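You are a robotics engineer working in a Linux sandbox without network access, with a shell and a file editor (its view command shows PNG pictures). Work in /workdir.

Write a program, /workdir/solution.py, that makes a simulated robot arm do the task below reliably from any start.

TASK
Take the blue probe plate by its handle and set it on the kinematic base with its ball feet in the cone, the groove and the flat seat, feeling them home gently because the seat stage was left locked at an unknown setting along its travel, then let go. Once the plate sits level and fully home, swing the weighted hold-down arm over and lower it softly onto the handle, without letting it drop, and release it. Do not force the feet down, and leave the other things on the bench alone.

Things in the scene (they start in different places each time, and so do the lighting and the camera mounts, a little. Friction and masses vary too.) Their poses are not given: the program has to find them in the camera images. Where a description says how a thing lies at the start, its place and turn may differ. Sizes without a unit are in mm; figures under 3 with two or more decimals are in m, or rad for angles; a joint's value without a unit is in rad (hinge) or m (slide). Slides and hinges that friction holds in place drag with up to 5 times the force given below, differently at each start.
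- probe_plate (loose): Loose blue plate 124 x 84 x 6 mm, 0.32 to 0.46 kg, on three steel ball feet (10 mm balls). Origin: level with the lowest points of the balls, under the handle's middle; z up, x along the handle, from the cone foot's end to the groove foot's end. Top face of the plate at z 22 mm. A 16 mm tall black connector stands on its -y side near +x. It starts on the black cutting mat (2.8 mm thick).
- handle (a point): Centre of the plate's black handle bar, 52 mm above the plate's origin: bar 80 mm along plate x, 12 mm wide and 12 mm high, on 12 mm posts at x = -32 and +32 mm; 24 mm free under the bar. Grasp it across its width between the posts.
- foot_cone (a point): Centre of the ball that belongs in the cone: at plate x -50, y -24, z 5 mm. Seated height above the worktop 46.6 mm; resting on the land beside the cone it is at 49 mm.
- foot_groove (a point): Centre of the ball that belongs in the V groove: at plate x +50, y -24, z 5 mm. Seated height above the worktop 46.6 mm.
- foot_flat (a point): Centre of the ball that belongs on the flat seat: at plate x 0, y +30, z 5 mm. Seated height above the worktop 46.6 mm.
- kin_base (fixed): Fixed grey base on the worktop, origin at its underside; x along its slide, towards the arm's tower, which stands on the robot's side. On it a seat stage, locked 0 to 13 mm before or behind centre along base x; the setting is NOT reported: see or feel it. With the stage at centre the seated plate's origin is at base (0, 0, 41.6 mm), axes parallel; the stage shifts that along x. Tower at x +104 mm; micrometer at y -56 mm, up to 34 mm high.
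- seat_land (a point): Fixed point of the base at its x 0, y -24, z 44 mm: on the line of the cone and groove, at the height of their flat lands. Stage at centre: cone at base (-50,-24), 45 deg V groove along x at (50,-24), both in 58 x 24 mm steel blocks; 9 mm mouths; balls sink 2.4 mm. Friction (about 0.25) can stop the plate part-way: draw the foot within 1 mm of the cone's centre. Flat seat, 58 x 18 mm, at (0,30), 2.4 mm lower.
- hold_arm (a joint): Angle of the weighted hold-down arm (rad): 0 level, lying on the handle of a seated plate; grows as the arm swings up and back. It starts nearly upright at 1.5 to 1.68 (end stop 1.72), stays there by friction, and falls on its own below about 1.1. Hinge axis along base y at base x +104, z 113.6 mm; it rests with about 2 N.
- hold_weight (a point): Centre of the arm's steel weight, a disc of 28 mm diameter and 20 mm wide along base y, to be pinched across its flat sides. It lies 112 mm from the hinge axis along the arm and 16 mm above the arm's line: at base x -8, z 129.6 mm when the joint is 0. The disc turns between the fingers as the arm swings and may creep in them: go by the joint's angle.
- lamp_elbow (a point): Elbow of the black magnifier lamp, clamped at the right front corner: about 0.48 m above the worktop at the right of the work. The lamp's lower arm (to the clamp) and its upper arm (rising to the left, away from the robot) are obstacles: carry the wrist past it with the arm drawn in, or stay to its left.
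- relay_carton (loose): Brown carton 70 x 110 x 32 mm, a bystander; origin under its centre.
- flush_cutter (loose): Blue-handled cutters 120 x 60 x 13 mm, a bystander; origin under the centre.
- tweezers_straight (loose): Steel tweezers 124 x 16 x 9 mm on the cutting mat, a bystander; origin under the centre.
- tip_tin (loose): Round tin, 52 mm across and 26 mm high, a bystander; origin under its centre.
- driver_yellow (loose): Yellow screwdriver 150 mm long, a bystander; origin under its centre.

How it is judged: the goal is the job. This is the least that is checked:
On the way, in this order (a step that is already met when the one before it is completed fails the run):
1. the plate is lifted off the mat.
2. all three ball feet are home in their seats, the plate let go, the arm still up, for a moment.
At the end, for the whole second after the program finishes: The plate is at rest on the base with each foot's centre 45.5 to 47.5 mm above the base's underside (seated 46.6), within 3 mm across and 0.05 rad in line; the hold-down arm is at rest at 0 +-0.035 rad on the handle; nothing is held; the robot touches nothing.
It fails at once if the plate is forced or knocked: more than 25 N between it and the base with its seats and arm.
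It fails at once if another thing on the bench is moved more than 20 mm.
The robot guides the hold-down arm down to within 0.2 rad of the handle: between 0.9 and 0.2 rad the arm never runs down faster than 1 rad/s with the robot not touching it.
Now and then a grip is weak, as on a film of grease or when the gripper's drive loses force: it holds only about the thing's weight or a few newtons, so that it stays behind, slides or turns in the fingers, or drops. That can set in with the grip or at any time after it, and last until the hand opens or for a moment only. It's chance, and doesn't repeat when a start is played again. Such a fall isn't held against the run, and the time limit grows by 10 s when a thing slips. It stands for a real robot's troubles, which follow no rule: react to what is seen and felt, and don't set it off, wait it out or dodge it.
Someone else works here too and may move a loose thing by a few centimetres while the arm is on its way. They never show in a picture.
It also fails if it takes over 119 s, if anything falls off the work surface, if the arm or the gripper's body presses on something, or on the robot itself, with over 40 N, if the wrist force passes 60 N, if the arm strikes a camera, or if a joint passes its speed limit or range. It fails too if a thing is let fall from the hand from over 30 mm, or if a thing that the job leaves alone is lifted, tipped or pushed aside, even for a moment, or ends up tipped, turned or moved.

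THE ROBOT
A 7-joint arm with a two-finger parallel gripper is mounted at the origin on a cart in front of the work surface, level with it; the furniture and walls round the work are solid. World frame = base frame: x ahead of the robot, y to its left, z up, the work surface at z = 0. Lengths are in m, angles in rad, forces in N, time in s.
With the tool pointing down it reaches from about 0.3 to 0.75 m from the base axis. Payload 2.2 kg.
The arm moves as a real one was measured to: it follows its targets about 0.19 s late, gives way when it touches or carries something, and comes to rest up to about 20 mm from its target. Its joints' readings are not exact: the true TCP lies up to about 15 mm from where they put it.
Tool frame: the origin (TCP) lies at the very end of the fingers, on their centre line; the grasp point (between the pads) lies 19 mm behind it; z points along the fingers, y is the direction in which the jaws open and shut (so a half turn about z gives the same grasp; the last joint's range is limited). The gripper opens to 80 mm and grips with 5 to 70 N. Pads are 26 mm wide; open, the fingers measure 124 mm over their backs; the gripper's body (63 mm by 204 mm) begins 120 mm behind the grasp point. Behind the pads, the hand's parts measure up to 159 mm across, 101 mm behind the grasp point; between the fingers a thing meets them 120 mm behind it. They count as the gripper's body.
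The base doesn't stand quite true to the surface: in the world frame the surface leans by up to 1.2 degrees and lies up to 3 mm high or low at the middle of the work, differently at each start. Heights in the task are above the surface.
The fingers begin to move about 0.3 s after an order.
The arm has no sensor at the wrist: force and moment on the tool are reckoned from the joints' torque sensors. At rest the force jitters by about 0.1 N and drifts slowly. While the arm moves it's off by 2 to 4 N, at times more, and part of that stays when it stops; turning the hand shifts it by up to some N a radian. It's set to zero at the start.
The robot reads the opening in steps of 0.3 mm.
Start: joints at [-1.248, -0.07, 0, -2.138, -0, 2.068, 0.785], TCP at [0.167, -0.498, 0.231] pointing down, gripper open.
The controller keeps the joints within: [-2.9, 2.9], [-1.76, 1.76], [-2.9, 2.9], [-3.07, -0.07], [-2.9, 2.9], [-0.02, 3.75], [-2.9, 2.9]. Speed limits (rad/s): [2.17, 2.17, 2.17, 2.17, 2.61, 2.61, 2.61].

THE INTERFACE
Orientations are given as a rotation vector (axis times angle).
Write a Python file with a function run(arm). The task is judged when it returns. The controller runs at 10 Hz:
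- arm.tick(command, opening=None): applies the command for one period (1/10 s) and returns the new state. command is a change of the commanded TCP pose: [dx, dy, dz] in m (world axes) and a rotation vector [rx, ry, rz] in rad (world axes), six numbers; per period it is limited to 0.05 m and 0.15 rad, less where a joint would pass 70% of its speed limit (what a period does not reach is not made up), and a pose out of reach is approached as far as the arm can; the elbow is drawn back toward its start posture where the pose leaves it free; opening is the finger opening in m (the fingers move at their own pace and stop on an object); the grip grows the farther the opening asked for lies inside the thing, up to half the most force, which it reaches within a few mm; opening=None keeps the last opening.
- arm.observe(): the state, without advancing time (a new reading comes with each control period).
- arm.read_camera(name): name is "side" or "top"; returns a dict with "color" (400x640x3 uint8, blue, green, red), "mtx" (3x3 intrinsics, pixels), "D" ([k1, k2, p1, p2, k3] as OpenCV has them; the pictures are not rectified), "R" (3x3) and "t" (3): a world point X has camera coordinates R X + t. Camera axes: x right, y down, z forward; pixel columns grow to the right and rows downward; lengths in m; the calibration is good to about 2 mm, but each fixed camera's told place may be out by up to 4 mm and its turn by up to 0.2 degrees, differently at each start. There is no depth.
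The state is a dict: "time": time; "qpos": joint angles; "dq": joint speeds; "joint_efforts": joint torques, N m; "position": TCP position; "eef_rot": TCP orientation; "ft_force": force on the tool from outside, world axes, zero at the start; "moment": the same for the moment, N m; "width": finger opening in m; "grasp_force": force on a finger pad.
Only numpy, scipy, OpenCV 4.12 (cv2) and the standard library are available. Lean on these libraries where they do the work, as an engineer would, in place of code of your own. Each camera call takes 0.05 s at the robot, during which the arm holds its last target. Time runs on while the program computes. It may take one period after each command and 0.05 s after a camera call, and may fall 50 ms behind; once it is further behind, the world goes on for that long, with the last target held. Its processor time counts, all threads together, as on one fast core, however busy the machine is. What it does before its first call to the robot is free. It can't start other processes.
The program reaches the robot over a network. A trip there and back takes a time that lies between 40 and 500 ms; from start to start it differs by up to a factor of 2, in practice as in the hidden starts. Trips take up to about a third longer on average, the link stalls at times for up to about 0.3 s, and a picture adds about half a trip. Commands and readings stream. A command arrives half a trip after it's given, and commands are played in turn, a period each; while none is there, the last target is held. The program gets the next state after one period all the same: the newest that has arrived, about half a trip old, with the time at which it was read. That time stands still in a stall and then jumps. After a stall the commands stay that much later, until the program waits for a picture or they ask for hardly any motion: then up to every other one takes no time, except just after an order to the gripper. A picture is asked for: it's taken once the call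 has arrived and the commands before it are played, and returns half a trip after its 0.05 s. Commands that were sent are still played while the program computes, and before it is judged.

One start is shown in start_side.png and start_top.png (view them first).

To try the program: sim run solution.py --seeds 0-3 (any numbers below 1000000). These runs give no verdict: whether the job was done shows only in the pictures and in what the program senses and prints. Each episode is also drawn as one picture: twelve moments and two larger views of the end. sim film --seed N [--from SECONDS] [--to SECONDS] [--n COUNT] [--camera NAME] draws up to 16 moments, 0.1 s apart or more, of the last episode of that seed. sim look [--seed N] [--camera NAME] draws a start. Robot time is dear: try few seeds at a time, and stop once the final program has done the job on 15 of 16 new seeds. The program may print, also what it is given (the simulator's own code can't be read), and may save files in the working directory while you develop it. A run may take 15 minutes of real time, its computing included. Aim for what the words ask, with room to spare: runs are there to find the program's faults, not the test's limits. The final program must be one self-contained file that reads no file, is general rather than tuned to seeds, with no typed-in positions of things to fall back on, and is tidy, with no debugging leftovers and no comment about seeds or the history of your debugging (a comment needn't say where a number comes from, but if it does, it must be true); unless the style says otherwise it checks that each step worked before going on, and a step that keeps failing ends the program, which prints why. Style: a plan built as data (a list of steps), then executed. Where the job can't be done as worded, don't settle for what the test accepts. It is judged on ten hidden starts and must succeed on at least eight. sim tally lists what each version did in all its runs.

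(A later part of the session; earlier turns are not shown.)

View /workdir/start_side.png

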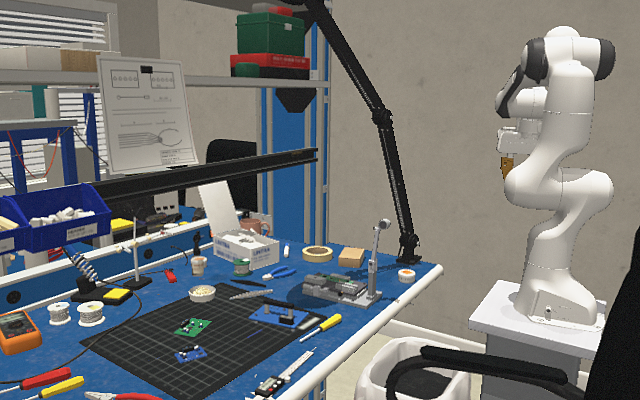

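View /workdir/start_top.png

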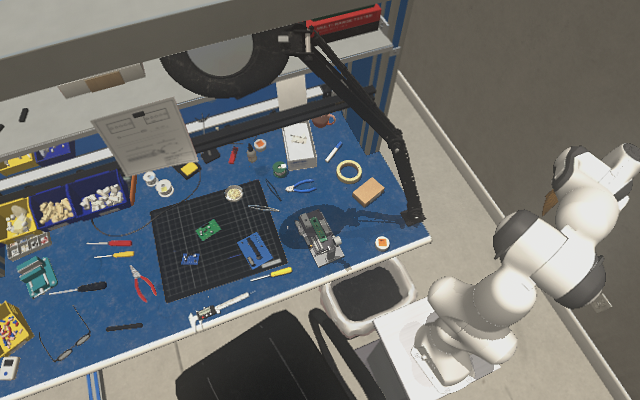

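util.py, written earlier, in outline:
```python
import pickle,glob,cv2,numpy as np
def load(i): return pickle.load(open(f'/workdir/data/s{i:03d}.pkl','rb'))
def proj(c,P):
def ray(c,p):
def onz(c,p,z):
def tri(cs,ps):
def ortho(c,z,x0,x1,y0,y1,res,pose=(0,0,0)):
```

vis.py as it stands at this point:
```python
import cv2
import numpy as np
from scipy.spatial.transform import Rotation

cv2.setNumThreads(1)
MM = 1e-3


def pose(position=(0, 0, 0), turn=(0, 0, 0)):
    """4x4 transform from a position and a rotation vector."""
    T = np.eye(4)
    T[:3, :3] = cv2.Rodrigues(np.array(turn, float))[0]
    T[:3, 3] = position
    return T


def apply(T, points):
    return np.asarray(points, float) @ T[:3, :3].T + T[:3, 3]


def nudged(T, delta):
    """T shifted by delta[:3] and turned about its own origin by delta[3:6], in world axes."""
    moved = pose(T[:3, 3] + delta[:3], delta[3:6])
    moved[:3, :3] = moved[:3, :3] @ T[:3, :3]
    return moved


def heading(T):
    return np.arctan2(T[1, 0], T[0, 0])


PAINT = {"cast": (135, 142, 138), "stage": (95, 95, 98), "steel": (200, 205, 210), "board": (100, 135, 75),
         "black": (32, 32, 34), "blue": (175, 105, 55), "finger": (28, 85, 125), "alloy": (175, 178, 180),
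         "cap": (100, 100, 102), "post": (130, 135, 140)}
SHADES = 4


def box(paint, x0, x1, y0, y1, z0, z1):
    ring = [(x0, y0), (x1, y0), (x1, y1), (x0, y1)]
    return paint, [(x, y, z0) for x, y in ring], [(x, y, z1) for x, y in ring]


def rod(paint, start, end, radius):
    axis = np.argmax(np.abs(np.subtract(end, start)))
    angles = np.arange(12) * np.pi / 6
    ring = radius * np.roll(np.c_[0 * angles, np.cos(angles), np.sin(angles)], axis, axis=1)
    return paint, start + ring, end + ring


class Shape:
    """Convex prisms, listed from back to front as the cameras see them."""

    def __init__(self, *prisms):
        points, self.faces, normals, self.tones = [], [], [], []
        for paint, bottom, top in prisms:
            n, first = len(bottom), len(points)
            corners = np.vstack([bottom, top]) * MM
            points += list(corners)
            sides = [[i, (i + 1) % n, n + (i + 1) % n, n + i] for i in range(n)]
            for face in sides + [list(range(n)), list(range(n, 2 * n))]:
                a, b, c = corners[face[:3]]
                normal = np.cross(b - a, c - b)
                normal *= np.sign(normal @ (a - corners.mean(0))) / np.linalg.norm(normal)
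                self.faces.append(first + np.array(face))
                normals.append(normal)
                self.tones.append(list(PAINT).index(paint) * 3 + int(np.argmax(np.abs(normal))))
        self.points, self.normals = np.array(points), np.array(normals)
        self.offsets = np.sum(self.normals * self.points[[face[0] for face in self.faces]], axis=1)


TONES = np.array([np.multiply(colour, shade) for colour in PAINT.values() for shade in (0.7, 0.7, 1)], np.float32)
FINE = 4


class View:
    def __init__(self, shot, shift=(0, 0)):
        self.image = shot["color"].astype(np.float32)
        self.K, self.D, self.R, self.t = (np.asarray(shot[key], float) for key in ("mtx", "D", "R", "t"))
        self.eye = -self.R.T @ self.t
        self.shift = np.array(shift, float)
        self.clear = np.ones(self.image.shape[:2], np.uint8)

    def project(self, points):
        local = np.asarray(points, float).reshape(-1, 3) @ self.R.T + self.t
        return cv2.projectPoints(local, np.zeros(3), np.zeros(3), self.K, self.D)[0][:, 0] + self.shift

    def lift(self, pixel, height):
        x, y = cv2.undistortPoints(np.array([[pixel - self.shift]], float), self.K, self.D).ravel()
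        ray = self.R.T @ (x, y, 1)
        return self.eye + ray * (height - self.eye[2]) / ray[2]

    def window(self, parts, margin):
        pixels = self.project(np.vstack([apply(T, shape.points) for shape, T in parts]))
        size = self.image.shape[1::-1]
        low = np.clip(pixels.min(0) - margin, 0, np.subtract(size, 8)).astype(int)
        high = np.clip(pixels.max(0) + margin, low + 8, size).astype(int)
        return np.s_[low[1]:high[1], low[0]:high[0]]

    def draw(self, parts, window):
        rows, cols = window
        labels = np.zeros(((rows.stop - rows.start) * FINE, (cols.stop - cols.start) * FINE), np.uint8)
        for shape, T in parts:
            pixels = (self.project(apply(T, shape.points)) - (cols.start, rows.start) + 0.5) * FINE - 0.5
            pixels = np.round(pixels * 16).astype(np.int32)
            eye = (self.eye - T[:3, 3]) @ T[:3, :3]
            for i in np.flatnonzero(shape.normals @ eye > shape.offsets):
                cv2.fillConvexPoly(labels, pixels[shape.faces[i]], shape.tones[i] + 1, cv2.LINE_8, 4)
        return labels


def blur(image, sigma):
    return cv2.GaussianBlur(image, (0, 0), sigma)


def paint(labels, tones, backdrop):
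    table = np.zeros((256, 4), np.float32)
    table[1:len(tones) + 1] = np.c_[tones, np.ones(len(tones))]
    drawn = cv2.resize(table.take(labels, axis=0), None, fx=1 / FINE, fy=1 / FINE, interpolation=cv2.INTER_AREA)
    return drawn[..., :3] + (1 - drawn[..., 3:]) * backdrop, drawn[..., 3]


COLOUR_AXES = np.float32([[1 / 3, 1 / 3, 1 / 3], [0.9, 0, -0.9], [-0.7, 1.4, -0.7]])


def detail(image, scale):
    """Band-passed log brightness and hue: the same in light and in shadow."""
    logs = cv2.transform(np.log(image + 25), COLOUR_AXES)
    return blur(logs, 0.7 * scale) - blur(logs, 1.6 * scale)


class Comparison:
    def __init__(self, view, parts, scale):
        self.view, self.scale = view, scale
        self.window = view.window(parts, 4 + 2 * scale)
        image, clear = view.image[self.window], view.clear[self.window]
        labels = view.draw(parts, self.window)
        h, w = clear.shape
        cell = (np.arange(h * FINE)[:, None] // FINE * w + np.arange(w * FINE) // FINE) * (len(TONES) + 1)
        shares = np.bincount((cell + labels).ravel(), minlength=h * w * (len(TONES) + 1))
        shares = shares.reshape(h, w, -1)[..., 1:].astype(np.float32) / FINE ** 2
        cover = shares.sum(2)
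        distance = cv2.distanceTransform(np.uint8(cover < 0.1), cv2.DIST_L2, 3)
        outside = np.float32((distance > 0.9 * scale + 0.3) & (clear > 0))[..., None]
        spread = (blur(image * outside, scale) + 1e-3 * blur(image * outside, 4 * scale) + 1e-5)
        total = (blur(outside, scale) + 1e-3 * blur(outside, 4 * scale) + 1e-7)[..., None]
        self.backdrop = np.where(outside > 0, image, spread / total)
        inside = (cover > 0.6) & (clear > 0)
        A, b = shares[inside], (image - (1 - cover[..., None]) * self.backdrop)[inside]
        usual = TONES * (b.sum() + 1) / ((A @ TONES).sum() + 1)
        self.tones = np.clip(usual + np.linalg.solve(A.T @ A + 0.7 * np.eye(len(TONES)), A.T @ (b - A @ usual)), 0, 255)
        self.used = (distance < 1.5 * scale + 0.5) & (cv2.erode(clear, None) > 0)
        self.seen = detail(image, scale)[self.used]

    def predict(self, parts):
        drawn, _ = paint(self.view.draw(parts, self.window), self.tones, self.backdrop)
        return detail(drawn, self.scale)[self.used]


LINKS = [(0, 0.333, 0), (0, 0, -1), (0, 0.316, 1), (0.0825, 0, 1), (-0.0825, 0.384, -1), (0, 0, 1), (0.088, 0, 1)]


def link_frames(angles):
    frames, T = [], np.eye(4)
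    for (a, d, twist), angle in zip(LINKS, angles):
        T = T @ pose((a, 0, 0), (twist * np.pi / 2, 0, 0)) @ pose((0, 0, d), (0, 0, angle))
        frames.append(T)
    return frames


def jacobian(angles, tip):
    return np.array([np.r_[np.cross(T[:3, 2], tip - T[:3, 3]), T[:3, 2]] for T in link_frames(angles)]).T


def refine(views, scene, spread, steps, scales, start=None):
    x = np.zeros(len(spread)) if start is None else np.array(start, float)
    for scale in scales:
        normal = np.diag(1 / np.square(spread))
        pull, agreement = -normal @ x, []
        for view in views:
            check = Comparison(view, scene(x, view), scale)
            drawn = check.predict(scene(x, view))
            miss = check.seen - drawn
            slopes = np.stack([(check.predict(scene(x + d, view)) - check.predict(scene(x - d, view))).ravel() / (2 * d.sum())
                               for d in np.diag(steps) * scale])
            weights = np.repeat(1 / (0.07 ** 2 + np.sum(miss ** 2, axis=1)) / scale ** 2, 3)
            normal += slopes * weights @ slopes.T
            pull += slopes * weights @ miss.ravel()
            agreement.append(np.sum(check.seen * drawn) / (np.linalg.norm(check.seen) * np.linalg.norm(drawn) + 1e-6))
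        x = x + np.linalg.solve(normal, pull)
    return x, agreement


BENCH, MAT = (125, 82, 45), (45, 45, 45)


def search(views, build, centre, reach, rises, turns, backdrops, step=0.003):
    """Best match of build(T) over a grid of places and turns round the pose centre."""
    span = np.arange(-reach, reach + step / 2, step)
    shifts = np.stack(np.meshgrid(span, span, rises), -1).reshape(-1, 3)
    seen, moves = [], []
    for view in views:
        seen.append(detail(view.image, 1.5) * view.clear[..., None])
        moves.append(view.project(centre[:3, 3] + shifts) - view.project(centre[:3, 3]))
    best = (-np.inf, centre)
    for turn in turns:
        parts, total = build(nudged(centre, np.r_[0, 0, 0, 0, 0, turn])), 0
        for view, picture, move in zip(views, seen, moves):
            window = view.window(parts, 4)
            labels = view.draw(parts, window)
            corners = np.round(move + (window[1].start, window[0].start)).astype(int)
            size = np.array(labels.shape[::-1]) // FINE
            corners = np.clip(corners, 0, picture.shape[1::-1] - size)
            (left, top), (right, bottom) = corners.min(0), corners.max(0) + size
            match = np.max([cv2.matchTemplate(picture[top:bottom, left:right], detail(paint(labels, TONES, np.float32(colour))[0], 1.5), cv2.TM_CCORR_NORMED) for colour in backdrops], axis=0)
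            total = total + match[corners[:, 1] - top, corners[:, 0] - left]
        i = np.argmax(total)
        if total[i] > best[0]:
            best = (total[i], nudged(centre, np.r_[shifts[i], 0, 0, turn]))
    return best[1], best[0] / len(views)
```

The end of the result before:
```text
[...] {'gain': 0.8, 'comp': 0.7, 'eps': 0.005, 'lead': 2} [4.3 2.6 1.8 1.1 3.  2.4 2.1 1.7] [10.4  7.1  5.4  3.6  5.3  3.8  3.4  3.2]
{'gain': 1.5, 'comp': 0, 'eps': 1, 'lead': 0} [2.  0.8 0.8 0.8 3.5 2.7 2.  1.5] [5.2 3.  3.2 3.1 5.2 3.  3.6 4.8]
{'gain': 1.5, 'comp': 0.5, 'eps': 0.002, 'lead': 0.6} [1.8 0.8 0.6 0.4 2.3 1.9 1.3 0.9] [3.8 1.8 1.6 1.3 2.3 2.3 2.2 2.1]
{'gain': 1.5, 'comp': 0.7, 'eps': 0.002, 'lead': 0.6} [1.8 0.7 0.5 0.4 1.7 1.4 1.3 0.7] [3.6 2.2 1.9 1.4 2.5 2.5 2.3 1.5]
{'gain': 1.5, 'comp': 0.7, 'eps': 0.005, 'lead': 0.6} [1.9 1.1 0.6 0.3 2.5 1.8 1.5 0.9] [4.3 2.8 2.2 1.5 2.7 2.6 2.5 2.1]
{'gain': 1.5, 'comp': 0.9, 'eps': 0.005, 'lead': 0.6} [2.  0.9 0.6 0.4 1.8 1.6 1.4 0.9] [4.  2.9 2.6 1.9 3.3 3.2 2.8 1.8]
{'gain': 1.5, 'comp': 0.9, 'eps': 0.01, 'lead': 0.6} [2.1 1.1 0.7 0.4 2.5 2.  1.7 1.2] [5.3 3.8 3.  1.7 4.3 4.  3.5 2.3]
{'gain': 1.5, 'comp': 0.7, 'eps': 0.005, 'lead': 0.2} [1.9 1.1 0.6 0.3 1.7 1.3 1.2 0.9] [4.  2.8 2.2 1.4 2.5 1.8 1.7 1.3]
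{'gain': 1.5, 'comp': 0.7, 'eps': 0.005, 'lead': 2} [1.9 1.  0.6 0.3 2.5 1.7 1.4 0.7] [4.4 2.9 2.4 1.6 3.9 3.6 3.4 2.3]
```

```bash
cd /workdir; cat > solution.py <<'E'
"""Seat the probe plate on the kinematic base, then lower the hold-down arm onto it.

Things are located by drawing simple solid models into both camera pictures and
moving them until drawing and picture agree. The fingers are located the same way,
so errors of the cameras and of the joint readings cancel. The last millimetres of
the seating are done by feel. The job itself is the list PLAN at the end of the file.

Poses are 4x4 matrices. The hand's frame has its origin at the fingertips, z up the
fingers and y along the jaws, so that it is parallel to the plate it holds.
"""
from collections import Counter, namedtuple

import cv2
import numpy as np
from scipy.ndimage import uniform_filter1d
from scipy.spatial.transform import Rotation, Slerp

cv2.setNumThreads(1)
MM = 1e-3


class StepFailed(Exception):
    """A step did not achieve what it was meant to."""


def require(condition, complaint):
    if not condition:
        raise StepFailed(complaint)


# ---------------------------------------------------------------- geometry

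def pose(position=(0, 0, 0), turn=(0, 0, 0)):
    """Pose from a position and a rotation vector."""
    T = np.eye(4)
    T[:3, :3] = cv2.Rodrigues(np.array(turn, float))[0]
    T[:3, 3] = position
    return T


def apply(T, points):
    return np.asarray(points, float) @ T[:3, :3].T + T[:3, 3]


def nudged(T, delta):
    """T shifted by delta[:3] and turned about its own origin by delta[3:6], in world axes."""
    moved = pose(T[:3, 3] + delta[:3], delta[3:6])
    moved[:3, :3] = moved[:3, :3] @ T[:3, :3]
    return moved


def gap(goal, T):
    """The nudge that takes T to goal."""
    return np.r_[goal[:3, 3] - T[:3, 3], Rotation.from_matrix(goal[:3, :3] @ T[:3, :3].T).as_rotvec()]


def relative(frame, T):
    """Position and rotation vector of T in the given frame."""
    return gap(np.linalg.inv(frame) @ T, np.eye(4))


def raised(T, height):
    return pose((0, 0, height)) @ T


def heading(T):
    return np.arctan2(T[1, 0], T[0, 0])


def upright(position, angle):
    return pose(position, (0, 0, angle))


# ---------------------------------------------------------------- the things

CONE_FOOT = np.array([-50, -24, 5]) * MM
FEET = np.array([[-50, -24, 5], [50, -24, 5], [0, 30, 5]]) * MM
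SEATED_HEIGHT = 41.6 * MM
HINGE = np.array([104, 0, 113.6]) * MM
WEIGHT = np.array([-112, 0, 16]) * MM
HANDLE_WIDTH, WEIGHT_WIDTH = 12 * MM, 20 * MM
LEVER_UP = 1.59

PAINTS = {"cast": (135, 142, 138), "stage": (95, 95, 98), "steel": (200, 205, 210), "board": (100, 135, 75),
          "black": (32, 32, 34), "blue": (175, 105, 55), "finger": (40, 95, 135), "alloy": (175, 178, 180),
          "cap": (100, 100, 102), "post": (130, 135, 140)}
TONES = np.float32([np.multiply(colour, shade) for colour in PAINTS.values() for shade in (1, 0.7, 0.7)])
BENCH_COLOUR, MAT_COLOUR, WALL_COLOUR = (125, 82, 45), (45, 45, 45), (140, 150, 160)


def box(paint, x0, x1, y0, y1, z0, z1):
    ring = [(x0, y0), (x1, y0), (x1, y1), (x0, y1)]
    return paint, [(x, y, z0) for x, y in ring], [(x, y, z1) for x, y in ring]


def rod(paint, start, end, radius):
    axis = np.argmax(np.abs(np.subtract(end, start)))
    angles = np.arange(12) * np.pi / 6
    ring = radius * np.roll(np.c_[0 * angles, np.cos(angles), np.sin(angles)], axis, axis=1)
    return paint, start + ring, end + ring


class Shape:
    """Convex prisms (paint, one end, other end; in mm), listed from back to front as the cameras see them."""

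    def __init__(self, *prisms, shaded=True):
        points, normals, self.faces, self.tones = [], [], [], []
        for paint, bottom, top in prisms:
            n, corners = len(bottom), np.vstack([bottom, top]) * MM
            sides = [[i, (i + 1) % n, n + (i + 1) % n, n + i] for i in range(n)]
            for face in sides + [list(range(n)), list(range(n, 2 * n))]:
                a, b, c = corners[face[:3]]
                normal = np.cross(b - a, c - b)
                normals.append(normal * np.sign(normal @ (a - corners.mean(0))))
                self.faces.append(len(points) + np.array(face))
                shade = 2 - int(np.argmax(np.abs(normal))) if shaded else 0
                self.tones.append(3 * list(PAINTS).index(paint) + shade)
            points += list(corners)
        self.points, self.normals = np.array(points), np.array(normals)
        self.offsets = np.sum(self.normals * self.points[[face[0] for face in self.faces]], axis=1)


def finger(side):
    tip, middle, root = ([(-13, 0, z), (13, 0, z), (13, side * thickness, z), (-13, side * thickness, z)]
                         for z, thickness in ((0, 2.5), (55, 28), (115, 39)))
    return Shape(("finger", tip, middle), ("finger", middle, root), shaded=False)


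PLATE = Shape(box("blue", -61.2, 61.2, -41.2, 41.2, 17.5, 22),
              rod("black", (-50, -24, 22), (-50, -24, 23), 3), rod("black", (0, 30, 22), (0, 30, 23), 3),
              rod("post", (-32, 0, 22), (-32, 0, 46), 6), rod("post", (32, 0, 22), (32, 0, 46), 6),
              box("black", -39, 39, -5.4, 5.4, 47, 56.5),
              box("black", 20, 52, -37, -26, 22, 38), box("post", 21, 51, -36, -27, 38, 38.5))
BED = Shape(box("cast", -86, 113, -52, 52, 0, 10.5), box("stage", -71, 71, -40, 40, 10.5, 12))
STAGE = Shape(box("stage", -81, 81, -42.5, 42.5, 12, 31), box("steel", -29, 29, 21, 39, 31, 41.6),
              box("board", -51.5, 51.5, -9.5, 17, 31, 39),
              box("black", -40.5, -31.5, 0.3, 9.3, 39, 40.5), box("black", 33, 41, 3, 11, 39, 40.5),
              box("steel", -79, -21, -36, -12, 31, 44), rod("cap", (-50, -24, 43.9), (-50, -24, 44), 4.2),
              box("steel", 21, 79, -36, -12, 31, 44), box("cap", 21, 79, -28.5, -19.5, 43.9, 44),
              box("steel", -6, 6, -56, -46, 22, 32))
MICROMETER = Shape(rod("steel", (-80, -56, 24.5), (-34, -56, 24.5), 7), box("steel", -45, -26, -63, -49, 10.5, 34))
TOWER = Shape(box("cast", 97.5, 110.5, -12, 12, 10.5, 89), box("alloy", 97.5, 110.5, -13.5, 13.5, 89, 122.5),
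              rod("cap", (104, -14.5, 113.6), (104, -13.5, 113.6), 4))
LEVER = Shape(box("alloy", -101, -8, -4.7, 4.7, -5, 5), rod("alloy", (-112, -10, 16), (-112, 10, 16), 14),
              rod("cap", (-112, -10.2, 16), (-112, -10, 16), 11))
FAR_FINGER, NEAR_FINGER = finger(1), finger(-1)


def lever_pose(base, angle):
    return base @ pose(HINGE, (0, angle, 0))


def base_parts(base, travel=0.0, angle=LEVER_UP):
    return [(BED, base), (STAGE, base @ pose((travel, 0, 0))), (MICROMETER, base), (TOWER, base),
            (LEVER, lever_pose(base, angle))]


def plate_parts(plate):
    return [(PLATE, plate)]


def finger_parts(hand, width):
    return [(FAR_FINGER, hand @ pose((0, width / 2, 0))), (NEAR_FINGER, hand @ pose((0, -width / 2, 0)))]


# ---------------------------------------------------------------- vision

FINE = 4  # models are drawn on a grid this many times finer than the pixels
COLOUR_AXES = np.float32([[1 / 3, 1 / 3, 1 / 3], [0.9, 0, -0.9], [-0.7, 1.4, -0.7]])
OUTLIER = 0.07  # differences of detail beyond this count less and less
POSE_STEPS = [1 * MM] * 3 + [0.012] * 3


class View:
    """One picture with its calibration; 'clear' marks the pixels that the robot does not hide."""

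    def __init__(self, shot, shift):
        self.image = shot["color"].astype(np.float32)
        self.K, self.D, self.R, self.t = (np.asarray(shot[key], float) for key in ("mtx", "D", "R", "t"))
        self.eye = -self.R.T @ self.t
        self.shift = shift
        self.clear = np.ones(self.image.shape[:2], np.uint8)

    def project(self, points):
        local = np.reshape(points, (-1, 3)) @ self.R.T + self.t
        return cv2.projectPoints(local, np.zeros(3), np.zeros(3), self.K, self.D)[0][:, 0] + self.shift

    def hide_ball(self, centre, radius):
        depth = (self.R @ centre + self.t)[2]
        u, v = np.round(self.project(centre)[0]).astype(int)
        cv2.circle(self.clear, (u, v), int(1 + radius * self.K[0, 0] / depth), 0, -1)

    def hide_parts(self, parts):
        for shape, T in parts:
            outline = cv2.convexHull(np.round(self.project(apply(T, shape.points))).astype(np.int32))
            cv2.fillConvexPoly(self.clear, outline, 0)

    def window(self, parts, margin):
        pixels = self.project(np.vstack([apply(T, shape.points) for shape, T in parts]))
        size = np.array(self.image.shape[1::-1])
        low = np.clip(pixels.min(0) - margin, 0, size - 8).astype(int)
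        high = np.clip(pixels.max(0) + margin, low + 8, size).astype(int)
        return np.s_[low[1]:high[1], low[0]:high[0]]

    def draw(self, parts, window):
        """Finely drawn window holding 1 + the tone's number where a face is seen, else 0."""
        rows, cols = window
        labels = np.zeros(((rows.stop - rows.start) * FINE, (cols.stop - cols.start) * FINE), np.uint8)
        for shape, T in parts:
            pixels = (self.project(apply(T, shape.points)) - (cols.start, rows.start) + 0.5) * FINE - 0.5
            sixteenths = np.round(pixels * 16).astype(np.int32)
            eye = (self.eye - T[:3, 3]) @ T[:3, :3]
            for i in np.flatnonzero(shape.normals @ eye > shape.offsets):
                cv2.fillConvexPoly(labels, sixteenths[shape.faces[i]], shape.tones[i] + 1, cv2.LINE_8, 4)
        return labels


def blur(image, sigma):
    return cv2.GaussianBlur(image, (0, 0), sigma)


def colour_in(labels, tones, backdrop):
    table = np.zeros((len(tones) + 1, 4), np.float32)
    table[1:, :3], table[1:, 3] = tones, 1
    drawn = cv2.resize(table.take(labels, axis=0), None, fx=1 / FINE, fy=1 / FINE, interpolation=cv2.INTER_AREA)
    return drawn[..., :3] + (1 - drawn[..., 3:]) * backdrop


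def detail(image, scale):
    """Band-passed log brightness and hue, which look much the same in light and in shadow."""
    logs = cv2.transform(np.log(image + 25), COLOUR_AXES)
    return blur(logs, 0.7 * scale) - blur(logs, 1.6 * scale)


class Comparison:
    """Compares drawings with a view, taking the faces' tones and the backdrop from the view itself."""

    def __init__(self, view, parts, scale):
        self.view, self.scale = view, scale
        self.window = view.window(parts, 4 + 2 * scale)
        image, clear = view.image[self.window], view.clear[self.window]
        (h, w), kinds = clear.shape, len(TONES) + 1
        pixel = np.arange(h * FINE)[:, None] // FINE * w + np.arange(w * FINE) // FINE
        counts = np.bincount((pixel * kinds + view.draw(parts, self.window)).ravel(), minlength=h * w * kinds)
        shares = counts.reshape(h, w, kinds)[..., 1:].astype(np.float32) / FINE ** 2
        cover = shares.sum(2)
        distance = cv2.distanceTransform(np.uint8(cover < 0.1), cv2.DIST_L2, 3)

        outside = ((distance > 0.9 * scale + 0.3) & (clear > 0))[..., None]
        known = np.dstack([image, np.ones((h, w), np.float32)]) * outside
        filled = blur(known, scale) + 1e-3 * blur(known, 4 * scale) + np.float32([1e-5, 1e-5, 1e-5, 1e-7])
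        self.backdrop = np.where(outside, image, filled[..., :3] / filled[..., 3:])

        inside = (cover > 0.6) & (clear > 0)
        mix, colours = shares[inside], (image - (1 - cover[..., None]) * self.backdrop)[inside]
        usual = TONES * (colours.sum() + 1) / ((mix @ TONES).sum() + 1)
        change = np.linalg.solve(mix.T @ mix + 0.7 * np.eye(len(TONES)), mix.T @ (colours - mix @ usual))
        self.tones = np.clip(usual + change, 0, 255)

        self.used = (distance < 1.5 * scale + 0.5) & (cv2.erode(clear, None) > 0)
        self.hidden = (clear == 0)[..., None]
        self.image = image
        self.seen = detail(image, scale)[self.used]

    def predict(self, parts):
        drawn = colour_in(self.view.draw(parts, self.window), self.tones, self.backdrop)
        return detail(np.where(self.hidden, self.image, drawn), self.scale)[self.used]


def refine(views, scene, spread, steps, scales, trust=1.0):
    """Robust Gauss-Newton fit, coarse to fine, of the values x for which scene(x, view) looks like the views.

    spread is how far each value is expected to lie from zero. Returns x and each view's agreement (1 is perfect).
    """
    x = np.zeros(len(spread))
    for scale in scales:
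        normal = np.diag(1 / np.square(spread))
        pull, agreement = -normal @ x, []
        for view in views:
            comparison = Comparison(view, scene(x, view), scale)
            drawn = comparison.predict(scene(x, view))
            miss = comparison.seen - drawn
            slopes = np.stack([(comparison.predict(scene(x + d, view)) - comparison.predict(scene(x - d, view))).ravel()
                               / (2 * d.sum()) for d in np.diag(steps) * scale])
            weights = np.repeat(trust / (OUTLIER ** 2 + np.sum(miss ** 2, axis=1)) / scale ** 2, 3)
            normal += slopes * weights @ slopes.T
            pull += slopes * weights @ miss.ravel()
            sizes = np.linalg.norm(comparison.seen) * np.linalg.norm(drawn)
            agreement.append(float(np.sum(comparison.seen * drawn) / (sizes + 1e-6)))
        x = x + np.linalg.solve(normal, pull)
    return x, agreement


def refine_pose(views, parts, guess, spread, scales, trust=1.0):
    x, agreement = refine(views, lambda x, view: parts(nudged(guess, x)), spread, POSE_STEPS, scales, trust)
    return nudged(guess, x), agreement


def search(views, parts, centre, reach, rises, turns, backdrops):
    """The best template match of parts(T) on a grid of places, heights and headings round the pose centre."""
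    span = np.arange(-reach, reach + MM, 3 * MM)
    shifts = np.stack(np.meshgrid(span, span, rises), -1).reshape(-1, 3)
    pictures = [detail(view.image, 1.5) * view.clear[..., None] for view in views]
    moves = [view.project(centre[:3, 3] + shifts) - view.project(centre[:3, 3]) for view in views]
    best_score, best = -np.inf, centre
    for turn in turns:
        turned, scores = parts(nudged(centre, np.r_[0, 0, 0, 0, 0, turn])), 0
        for view, picture, move in zip(views, pictures, moves):
            rows, cols = window = view.window(turned, 4)
            labels = view.draw(turned, window)
            size = np.array(labels.shape[::-1]) // FINE
            corners = np.clip(np.round(move + (cols.start, rows.start)).astype(int), 0, picture.shape[1::-1] - size)
            (left, top), (right, bottom) = corners.min(0), corners.max(0) + size
            templates = [detail(colour_in(labels, TONES, np.float32(colour)), 1.5) for colour in backdrops]
            match = np.max([cv2.matchTemplate(picture[top:bottom, left:right], template, cv2.TM_CCORR_NORMED)
                            for template in templates], axis=0)
            scores = scores + match[corners[:, 1] - top, corners[:, 0] - left]
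        i = np.argmax(scores)
        if scores[i] > best_score:
            best_score, best = scores[i], nudged(centre, np.r_[shifts[i], 0, 0, turn])
    return best


# ---------------------------------------------------------------- the robot

PERIOD = 0.1
TOOL_TO_HAND = pose(turn=(0, np.pi, 0))
LINKS = [(0, 0.333, 0), (0, 0, -1), (0, 0.316, 1), (0.0825, 0, 1), (-0.0825, 0.384, -1), (0, 0, 1), (0.088, 0, 1)]
FLANGE = (0, 0, 0.107)
LINK_BALLS = [(4, (0, 0.08, 0), 0.058), (4, (0, 0.085, -0.06), 0.043), (4, (0, 0.08, -0.09), 0.04),
              (4, (0, 0.075, -0.13), 0.04), (4, (0, 0.05, -0.18), 0.053), (4, (0, 0, -0.25), 0.065),
              (4, (0, 0, -0.32), 0.07), (5, (0, 0, 0), 0.063), (6, (0, 0, 0), 0.053), (6, (0, 0, 0.08), 0.053)]
JOINT_STIFFNESS = np.diag([40.0, 30, 50, 25, 35, 25, 10])
FLANGE_STIFFNESS = np.diag([400.0, 400, 400, 15, 15, 15])
JOINT_FRICTION = np.array([0.6, 1.2, 0.5, 1.0, 0.6, 0.6, 0.37])
TURN_RADIUS = 0.3  # length that counts as much as a radian
POSE_SCALE = np.array([1, 1, 1] + [TURN_RADIUS] * 3)


def link_frames(angles):
    """The links' poses; LINKS holds the modified Denavit-Hartenberg a, d and twist in quarter turns."""
    frames, T = [], np.eye(4)
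    for (a, d, twist), angle in zip(LINKS, angles):
        T = T @ pose((a, 0, 0), (twist * np.pi / 2, 0, 0)) @ pose((0, 0, d), (0, 0, angle))
        frames.append(T)
    return frames


def jacobian(frames, point):
    axes, origins = np.array(frames)[:, :3, 2], np.array(frames)[:, :3, 3]
    return np.hstack([np.cross(axes, point - origins), axes]).T


class Robot:
    """Makes the soft, sticky arm follow goals. Poses here are as the joints report them."""

    def __init__(self, arm):
        self.arm = arm
        self.state = arm.observe()
        self.goal = self.sent = self.expected = self.hand
        self.recent_goals = [self.goal] * 8
        self.delay = 2  # periods from a command to the state that shows it begun
        self.trim = np.zeros(6)

    @property
    def hand(self):
        return pose(self.state["position"], self.state["eef_rot"]) @ TOOL_TO_HAND

    @property
    def width(self):
        return self.state["width"]

    @property
    def force(self):
        return np.array(self.state["ft_force"])

    def springiness(self):
        """The fingertips' Jacobian, and how far the commanded pose must lead for a given joint torque."""
        frames = link_frames(self.state["qpos"])
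        tip, flange = jacobian(frames, self.hand[:3, 3]), jacobian(frames, apply(frames[-1], FLANGE))
        return tip, tip @ np.linalg.inv(JOINT_STIFFNESS + flange.T @ FLANGE_STIFFNESS @ flange)

    def send(self, goal, lead, opening):
        command = nudged(goal, self.trim + lead)
        self.state = self.arm.tick(gap(command, self.sent), opening)
        self.sent, self.goal = command, goal
        self.recent_goals = self.recent_goals[1:] + [goal]
        self.expected = nudged(self.expected, 0.5 * gap(self.recent_goals[-1 - self.delay], self.expected))

    def track(self, goal, opening=None):
        """One period of free motion: integral action against sag, and a lead against the joints' friction."""
        J, give = self.springiness()
        step, error = gap(goal, self.goal), gap(self.expected, self.hand)
        haste = np.r_[step * POSE_SCALE / (3 * MM), gap(goal, self.expected)[:3] / (12 * MM)]
        error = np.clip(error * POSE_SCALE, -10 * MM, 10 * MM) / POSE_SCALE / (1 + haste @ haste)
        self.trim += 1.5 * PERIOD * error
        wanted = np.linalg.pinv(J) @ (error + 3 * step)
        self.send(goal, give @ (0.7 * JOINT_FRICTION * np.tanh(wanted / 0.003)), opening)

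    def lean(self, goal, force=(0, 0, 0), point=None, opening=None):
        """One period in contact: stay springy about goal and add a force that acts at point."""
        J, give = self.springiness()
        lever = np.zeros(3) if point is None else point - goal[:3, 3]
        self.send(goal, give @ J.T @ np.r_[force, np.cross(lever, force)], opening)

    def route(self, waypoints, speed):
        """Goals, a period apart, through the waypoints, with rounded corners and gentle ends."""
        poses = np.array([self.goal, *waypoints])
        lengths = [np.linalg.norm(gap(b, a) * POSE_SCALE) + 1e-6 for a, b in zip(poses, poses[1:])]
        marks = np.r_[0, np.cumsum(lengths)]
        ramp = 2 if speed < 0.13 else 3
        along = np.pad(np.linspace(0, marks[-1], int(marks[-1] / (speed * PERIOD)) + 2), ramp, mode="edge")
        places = np.transpose([np.interp(along, marks, axis) for axis in poses[:, :3, 3].T])
        places = uniform_filter1d(places, 2 * ramp + 1, axis=0, mode="nearest")
        along = np.clip(uniform_filter1d(along, 2 * ramp + 1, mode="nearest"), 0, marks[-1])
        turns = Slerp(marks, Rotation.from_matrix(poses[:, :3, :3]))(along).as_rotvec()
        return [pose(place, turn) for place, turn in zip(places, turns)][1:]

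    def move(self, waypoints, speed, opening=None, watch=lambda: None):
        for goal in self.route(waypoints, speed):
            self.track(goal, opening)
            watch()

    def settle(self, tolerance, patience=2.0, watch=lambda: None):
        """Hold the goal until the hand rests within tolerance of it, or for at most patience seconds."""
        for _ in range(round(patience / PERIOD)):
            before = self.hand
            self.track(self.goal)
            watch()
            near = np.linalg.norm(gap(self.goal, self.hand) * (1, 1, 1, 0.1, 0.1, 0.1)) < tolerance
            if near and np.linalg.norm(gap(self.hand, before)[:3]) < tolerance / 5:
                return

    def work_fingers(self, opening, **push):
        """Order an opening and wait until the fingers have moved and stopped."""
        widths = []
        while len(widths) < 6 + self.delay or (np.ptp(widths[-3:]) > 0.4 * MM and len(widths) < 25):
            self.lean(self.goal, opening=opening, **push)
            widths.append(self.width)

    def photograph(self, name):
        """A picture and the state that goes with it; the wait for it also tells the network's delay."""
        shot = self.arm.read_camera(name)
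        self.state = self.arm.observe()
        return shot


# ---------------------------------------------------------------- the job

CAMERAS = ("side", "top")
WORK_AREA, WORK_REACH = upright((0.55, 0.15, 0), np.pi), 0.39  # the bench within the arm's reach
DRAWN_IN, TRAVEL_HEIGHT = 0.33, 0.30
GRASP = pose((0, 0, 36 * MM))  # the hand in the plate's frame
HOVER = 50 * MM
CARRY_CLEARANCE = 25 * MM
HANDLE_OPENING, WEIGHT_OPENING, WIDE_OPEN = 40 * MM, 50 * MM, 80 * MM


class Job:
    """What is known of the scene, in the frame in which the cameras see it, and the steps of the job."""

    def __init__(self, arm):
        self.robot = Robot(arm)
        self.shifts = np.zeros((len(CAMERAS), 2))  # pixels by which each calibration is out
        self.hand_error = np.zeros(6)  # nudge from the hand as reported to the hand as seen
        self.base = self.seat = self.plate = self.lever_angle = None
        self.grip = None  # the held plate in the frame of the hand as reported

    # -- seeing

    def look(self):
        robot, views, times = self.robot, [], []
        for name, shift in zip(CAMERAS, self.shifts):
            views.append(View(robot.photograph(name), shift))
            times.append(robot.state["time"])
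        robot.delay = int(np.clip(round((times[1] - times[0] - 0.05) / 1.5 / PERIOD), 1, 5))
        frames, hand = link_frames(robot.state["qpos"]), self.seen_hand()
        balls = [(apply(frames[link], centre) + self.hand_error[:3] / 2, radius) for link, centre, radius in LINK_BALLS]
        balls += [(apply(hand, (0, y, 0.165)), 0.04) for y in np.linspace(-0.08, 0.08, 7)]
        for view in views:
            for centre, radius in balls:
                view.hide_ball(centre, radius)
        return views

    def seen_hand(self):
        return nudged(self.robot.hand, self.hand_error)

    def as_reported(self, hand):
        return nudged(hand, -self.hand_error)

    def sight_fingers(self, views, doubt):
        """Update the hand's error, which may be out by about doubt, then blank the fingers out of the views."""
        def parts(hand):
            return finger_parts(hand, self.robot.width)

        scales = (4, 4, 3, 2, 2, 1.4, 1, 1) if doubt > 5 * MM else (2, 1.4, 1, 1)
        hand, agreement = refine_pose(views, parts, self.seen_hand(), np.repeat([doubt, 1.5 * doubt], 3), scales, 0.1)
        error = gap(hand, self.robot.hand)
        print("hand", np.round(error * 1e3, 1), np.round(agreement, 2))
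        require(agreement[0] > 0.5 and np.linalg.norm(error[:3]) < 35 * MM, "cannot make out the fingers")
        self.hand_error = error
        for view in views:
            view.hide_parts(parts(hand))

    def sight_plate(self, views, guess, tilt=0.03):
        spread = [0.02, 0.02, 0.01, tilt, tilt, 0.2]
        plate, agreement = refine_pose(views, plate_parts, guess, spread, (2, 2, 1.4, 1.4, 1, 1, 1))
        print("plate", np.round(relative(self.seat, plate) * 1e3, 1), np.round(agreement, 2))
        require(max(agreement) > 0.6, "cannot make out the plate")
        self.plate = plate

    def sight_lever(self, views):
        x, agreement = refine(views, lambda x, view: [(LEVER, lever_pose(self.base, self.lever_angle + x[0]))],
                              [0.1], [0.01], (2, 1.4, 1, 1))
        self.lever_angle += x[0]
        print("lever", round(self.lever_angle, 3), np.round(agreement, 2))

    # -- steps

    def find_base(self):
        views = self.look()
        guess = search(views[1:], base_parts, WORK_AREA, WORK_REACH, [0], np.arange(-1.2, 1.21, 0.15), [BENCH_COLOUR])
        guess = search(views, base_parts, guess, 0.03, [-0.006, 0, 0.006], np.arange(-0.2, 0.21, 0.05), [BENCH_COLOUR])

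        def scene(x, view):
            view.shift = x[8:].reshape(-1, 2)[views.index(view)]
            return base_parts(nudged(guess, x), x[6], LEVER_UP + x[7])

        spread = [0.03, 0.03, 0.005, 0.012, 0.012, 0.2, 0.01, 0.08] + [1.3] * 4
        x, agreement = refine(views, scene, spread, POSE_STEPS + [MM, 0.01] + [0.35] * 4,
                              (3, 3, 2, 2, 2, 1.4, 1.4, 1, 1, 1, 1))
        print("base", np.round(x * 1e3, 1), np.round(agreement, 2))
        require(min(agreement) > 0.65, "cannot make out the base")
        self.base, self.lever_angle, self.shifts = nudged(guess, x), LEVER_UP + x[7], x[8:].reshape(-1, 2)
        self.seat = self.base @ pose((x[6], 0, SEATED_HEIGHT))

    def lookout(self, bearing):
        return upright((DRAWN_IN * np.cos(bearing), DRAWN_IN * np.sin(bearing), TRAVEL_HEIGHT), bearing + np.pi)

    def swing_past_lamp(self):
        start = np.arctan2(*self.robot.hand[1::-1, 3])
        end = np.arctan2(*self.base[1::-1, 3]) + 0.25
        self.robot.move([self.lookout(bearing) for bearing in np.linspace(start + 0.15, end, 12)], 0.45, WIDE_OPEN)
        self.robot.settle(8 * MM)

    def find_plate(self):
        views = self.look()
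        self.sight_fingers(views, 8 * MM)
        backdrops = [MAT_COLOUR, BENCH_COLOUR]
        guess = search(views[1:], plate_parts, WORK_AREA, WORK_REACH, [0], np.arange(-1.5, 1.6, 0.2), backdrops[:1])
        guess = search(views, plate_parts, guess, 0.03, [-0.008, 0, 0.008], np.arange(-0.2, 0.21, 0.1), backdrops)
        self.sight_plate(views, guess)

    def reach_handle(self):
        robot = self.robot
        hover = self.as_reported(raised(self.plate @ GRASP, HOVER))
        via = nudged(robot.goal, 0.75 * gap(hover, robot.goal) * (1, 1, 0.1, 1, 1, 1))
        robot.move([via, hover], 0.25, HANDLE_OPENING)
        robot.settle(4 * MM)
        views = self.look()
        self.sight_fingers(views, 3 * MM)
        guess = search(views, plate_parts, self.plate, 0.06, [0], np.arange(-0.4, 0.41, 0.1), [MAT_COLOUR, BENCH_COLOUR])
        self.sight_plate(views, guess)

    def grasp_handle(self):
        robot = self.robot
        grasp = self.as_reported(self.plate @ GRASP)
        robot.move([raised(grasp, 35 * MM), grasp], 0.06)
        robot.settle(2 * MM)
        robot.work_fingers(0.0)
        print("grasp", robot.width, robot.state["grasp_force"])
        self.check_handle()
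        self.grip = np.linalg.inv(robot.hand) @ self.plate

    def check_handle(self):
        require(abs(self.robot.width - HANDLE_WIDTH) < 4 * MM, "the handle is not between the fingers")

    def holding(self, plate):
        """The hand's goal that puts the held plate at the given pose."""
        return plate @ np.linalg.inv(self.grip)

    def carry_plate(self):
        robot = self.robot
        above = self.seat @ pose((0, 0, CARRY_CLEARANCE))
        beside = above @ pose((-5 * MM, np.clip(relative(self.seat, self.plate)[1], -0.11, 0.11), 0))
        lifted = raised(self.plate, above[2, 3] - self.plate[2, 3] + 5 * MM)
        robot.move([self.holding(plate) for plate in (lifted, beside, above)], 0.1, watch=self.check_handle)
        robot.settle(2 * MM, watch=self.check_handle)

    def sight_held_plate(self):
        views = self.look()
        self.sight_fingers(views, 3 * MM)
        self.sight_plate(views, self.robot.hand @ self.grip, 0.1)
        self.grip = np.linalg.inv(self.robot.hand) @ self.plate
        print("in hand", np.round(relative(self.seen_hand(), self.plate) * 1e3, 1))


def run(arm):
    pass
E
cat > wrap.py <<'E'


import pickle as _pk, builtins as _b
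_run = run
class _Log:
    def __init__(s, arm): s.a = arm; s.L = []; s.P = []; s.N = []; s.job=None
    def observe(s): return s.a.observe()
    def tick(s, c, o=None):
        st = s.a.tick(c, o); r = _J[-1].robot if _J else None
        s.L.append(dict(st, c=np.array(c), o=o, goal=r.goal.copy(), sent=r.sent.copy(), trim=r.trim.copy(), grip=_J[-1].grip)); return st
    def read_camera(s, n):
        p = s.a.read_camera(n); s.P.append((n, p, s.a.observe(), _J[-1].hand_error.copy(), _J[-1].plate, _J[-1].grip)); return p
_J = []
_init = Job.__init__
def _i(self, arm): _init(self, arm); _J.append(self)
Job.__init__ = _i
def run(arm):
    global print
    g = _Log(arm)
    def print(*a): _b.print('%.1f' % arm.observe()['time'], *a)
    np.set_printoptions(suppress=True, linewidth=200)
    try: _run(g)
    finally:
        j = _J[-1]; k = '%.5f' % g.P[1][1]['t'][0]; _b.print('KEY', k)
        _pk.dump(dict(L=g.L, P=g.P, seat=j.seat, base=j.base, shifts=j.shifts), open('/workdir/data/r_%s.pkl' % k, 'wb'))
E
cat > go.sh <<'E'
#!/bin/bash
# go.sh seeds [extra file]
cd /workdir; cat solution.py $2 wrap.py > dev.py; sim run dev.py --seeds $1 > g.log
python3 - <<'P'
import re,os
t=open('/workdir/g.log').read()
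for b in re.split(r'(?m)^(?=seed \d+: )',t):
    m=re.match(r'seed (\d+):',b);k=re.search(r'KEY (\S+)',b)
    if m and k: os.rename(f'/workdir/data/r_{k[1]}.pkl',f'/workdir/data/run{int(m[1])}.pkl')
P
grep -v KEY g.log
E
chmod +x go.sh
cat > x1.py <<'E'

def run(arm):
    j=Job(arm);r=j.robot
    for f in (j.find_base,j.swing_past_lamp,j.find_plate,j.reach_handle,j.grasp_handle,j.carry_plate,j.sight_held_plate): f()
    tilt=pose(CONE_FOOT)@pose(turn=(.025,-.015,0))@pose(-CONE_FOOT)
    for off in (7,3,0):
        home=j.holding(j.seat@pose((-off*MM,0,0))@tilt)
        r.move([raised(home,8*MM)],.03);r.settle(1*MM,1.5)
        if off==7:
            j.sight_held_plate();home=j.holding(j.seat@pose((-off*MM,0,0))@tilt)
        print('down',off)
        r.move([raised(home,2*MM)],.008)
        foot=apply(home@j.grip,CONE_FOOT)
        for k in range(10): r.lean(raised(home,2*MM*(1-k/9)),(0,0,-.6*k),foot)
        for k in range(5): r.lean(home,(0,0,-6),foot)
        print('wiggle')
        for k in range(48):
            a=2*np.pi*k/16;m=5*min(1,k/6,(47-k)/12)
            r.lean(home,j.seat[:3,:3]@(m*np.cos(a),m*np.sin(a),-6),foot)
        for k in range(5): r.lean(home,(0,0,-6),foot)
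        print('end');g=j.grip;j.sight_held_plate()
        if off:
            for k in range(5): r.lean(home,(0,0,-6+1.5*k),foot)
    r.work_fingers(HANDLE_OPENING,force=(0,0,-2),point=foot)
    r.move([raised(r.goal,.06)],.1);r.settle(4*MM)
    v=j.look();j.sight_fingers(v,3*MM);j.sight_plate(v,j.seat)
E
cat > pl.py <<'E'
import sys
from util import plot
from solution import *
import pickle
def main(seed,t0,t1,fn='p.png'):
    d=pickle.load(open(f'data/run{seed}.pkl','rb'));L=[l for l in d['L'] if t0<=l['time']<=t1];g=lambda k:np.array([l[k] for l in L]);t=g('time')
    H=[pose(l['position'],l['eef_rot'])@TOOL_TO_HAND for l in L];S=np.linalg.inv(d['seat']);R=d['seat'][:3,:3]
    E=np.array([gap(h,l['goal']) for h,l in zip(H,L)])*1e3
    ser=[('hand-goal mm',t,np.clip(E[:,:3]@R,-12,12)),('rot-goal mrad',t,np.clip(E[:,3:]@R,-40,40))]
    G=[l['grip'] if l['grip'] is not None else np.eye(4) for l in L]
    F=np.array([apply(S@h@gr,FEET)-FEET for h,gr in zip(H,G)])*1e3
    ser+=[('cone xy, groove y',t,np.clip(np.c_[F[:,0,:2],F[:,1,1]],-12,12)),('feet z cone groove flat',t,np.clip(F[:,:,2],-5,8)),('F seat frame',t,(g('ft_force')-g('ft_force')[:5].mean(0))@R),('trim',t,g('trim')*1e3),('width,grasp',t,np.c_[g('width')*1e3,g('grasp_force')])]
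    plot(ser,fn)
if __name__=='__main__':main(int(sys.argv[1]),float(sys.argv[2]),float(sys.argv[3]))
E
./go.sh 0 x1.py
```

```text
seed 0: ran (62.11 s, 2.59 s of it while the program computed)
  peaks (forces smoothed over 0.04 s; joint_speed as a share of its limit): {'wrist_N': 7.89, 'joint_speed': 0.47}
  printed:
    1.5 base [   2.5    2.4    1.8    7.4    4.4    5.2    7.2   75.   927.3  456.3  552.7 -979.3] [0.85 0.83]
    5.5 hand [-7.6  1.6 -5.4  6.5 14.7 21.7] [0.72 0.94]
    6.0 plate [  18.9 -257.9  -38.     6.3   -8.4 -248.1] [0.91 0.9 ]
    10.9 hand [-9.5  5.  -8.2  4.1 17.7 20.7] [0.79 0.99]
    11.1 plate [  18.5 -258.   -38.2    1.4  -10.3 -248.3] [0.87 0.88]
    14.0 grasp 0.00957 34.96067136526108
    20.4 hand [-8.2  6.9 -9.6  3.9 17.8 20.3] [0.78 0.  ]
    20.5 plate [  1.5  -0.7  27.2 -18.4   4.1  -9.1] [0.81 0.77]
    20.5 in hand [  2.3   4.4 -33.6 -12.1   2.2  -9.4]
    23.8 hand [-8.5  7.3 -9.5  3.6 18.6 19.9] [0.8 0. ]
    24.0 plate [-8.6 -2.2  9.  14.   6.4 16.7] [0.82 0.79]
    24.0 in hand [  1.3   3.9 -33.2 -22.5  24.1   5.9]
    24.0 down 7
    27.3 wiggle
    32.6 end
    33.3 hand [-8.2  7.  -9.2  3.1 19.4 19.7] [0.8  0.93]
    33.4 plate [-10.    0.4   1.8  12.2  33.1   2.6] [0.82 0.78]
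    33.4 in hand [ -1.3   2.2 -32.9 -41.6  80.   10.7]
    36.2 down 3
    38.9 wiggle
    44.2 end
    44.8 hand [ -6.4   3.8 -10.1   4.2  19.   18.5] [0.73 0.74]
    44.9 plate [ 0.8 -0.8  0.8  5.3 -1.   6. ] [0.83 0.74]
    44.9 in hand [  0.4  -2.  -31.6 -65.7 106.7  16.7]
    47.8 down 0
    50.5 wiggle
    55.8 end
    56.5 hand [ -5.9   2.9 -10.6   3.9  20.2  18.1] [0.77 0.84]
    56.6 plate [ 0.7 -0.5  1.5 31.1 -1.9  8.2] [0.84 0.74]
    56.6 in hand [ -0.   -2.7 -31.  -64.6 125.7  19.9]
    60.6 hand [ -5.1   2.7 -10.6   2.7  21.4  15.9] [0.87 0.95]
    60.7 plate [ 0.4  0.  -0.  -7.   6.5  5. ] [0.86 0.75]
seed 0 drawn, picture: /workdir/pics/film_24_0.png
1 run
```

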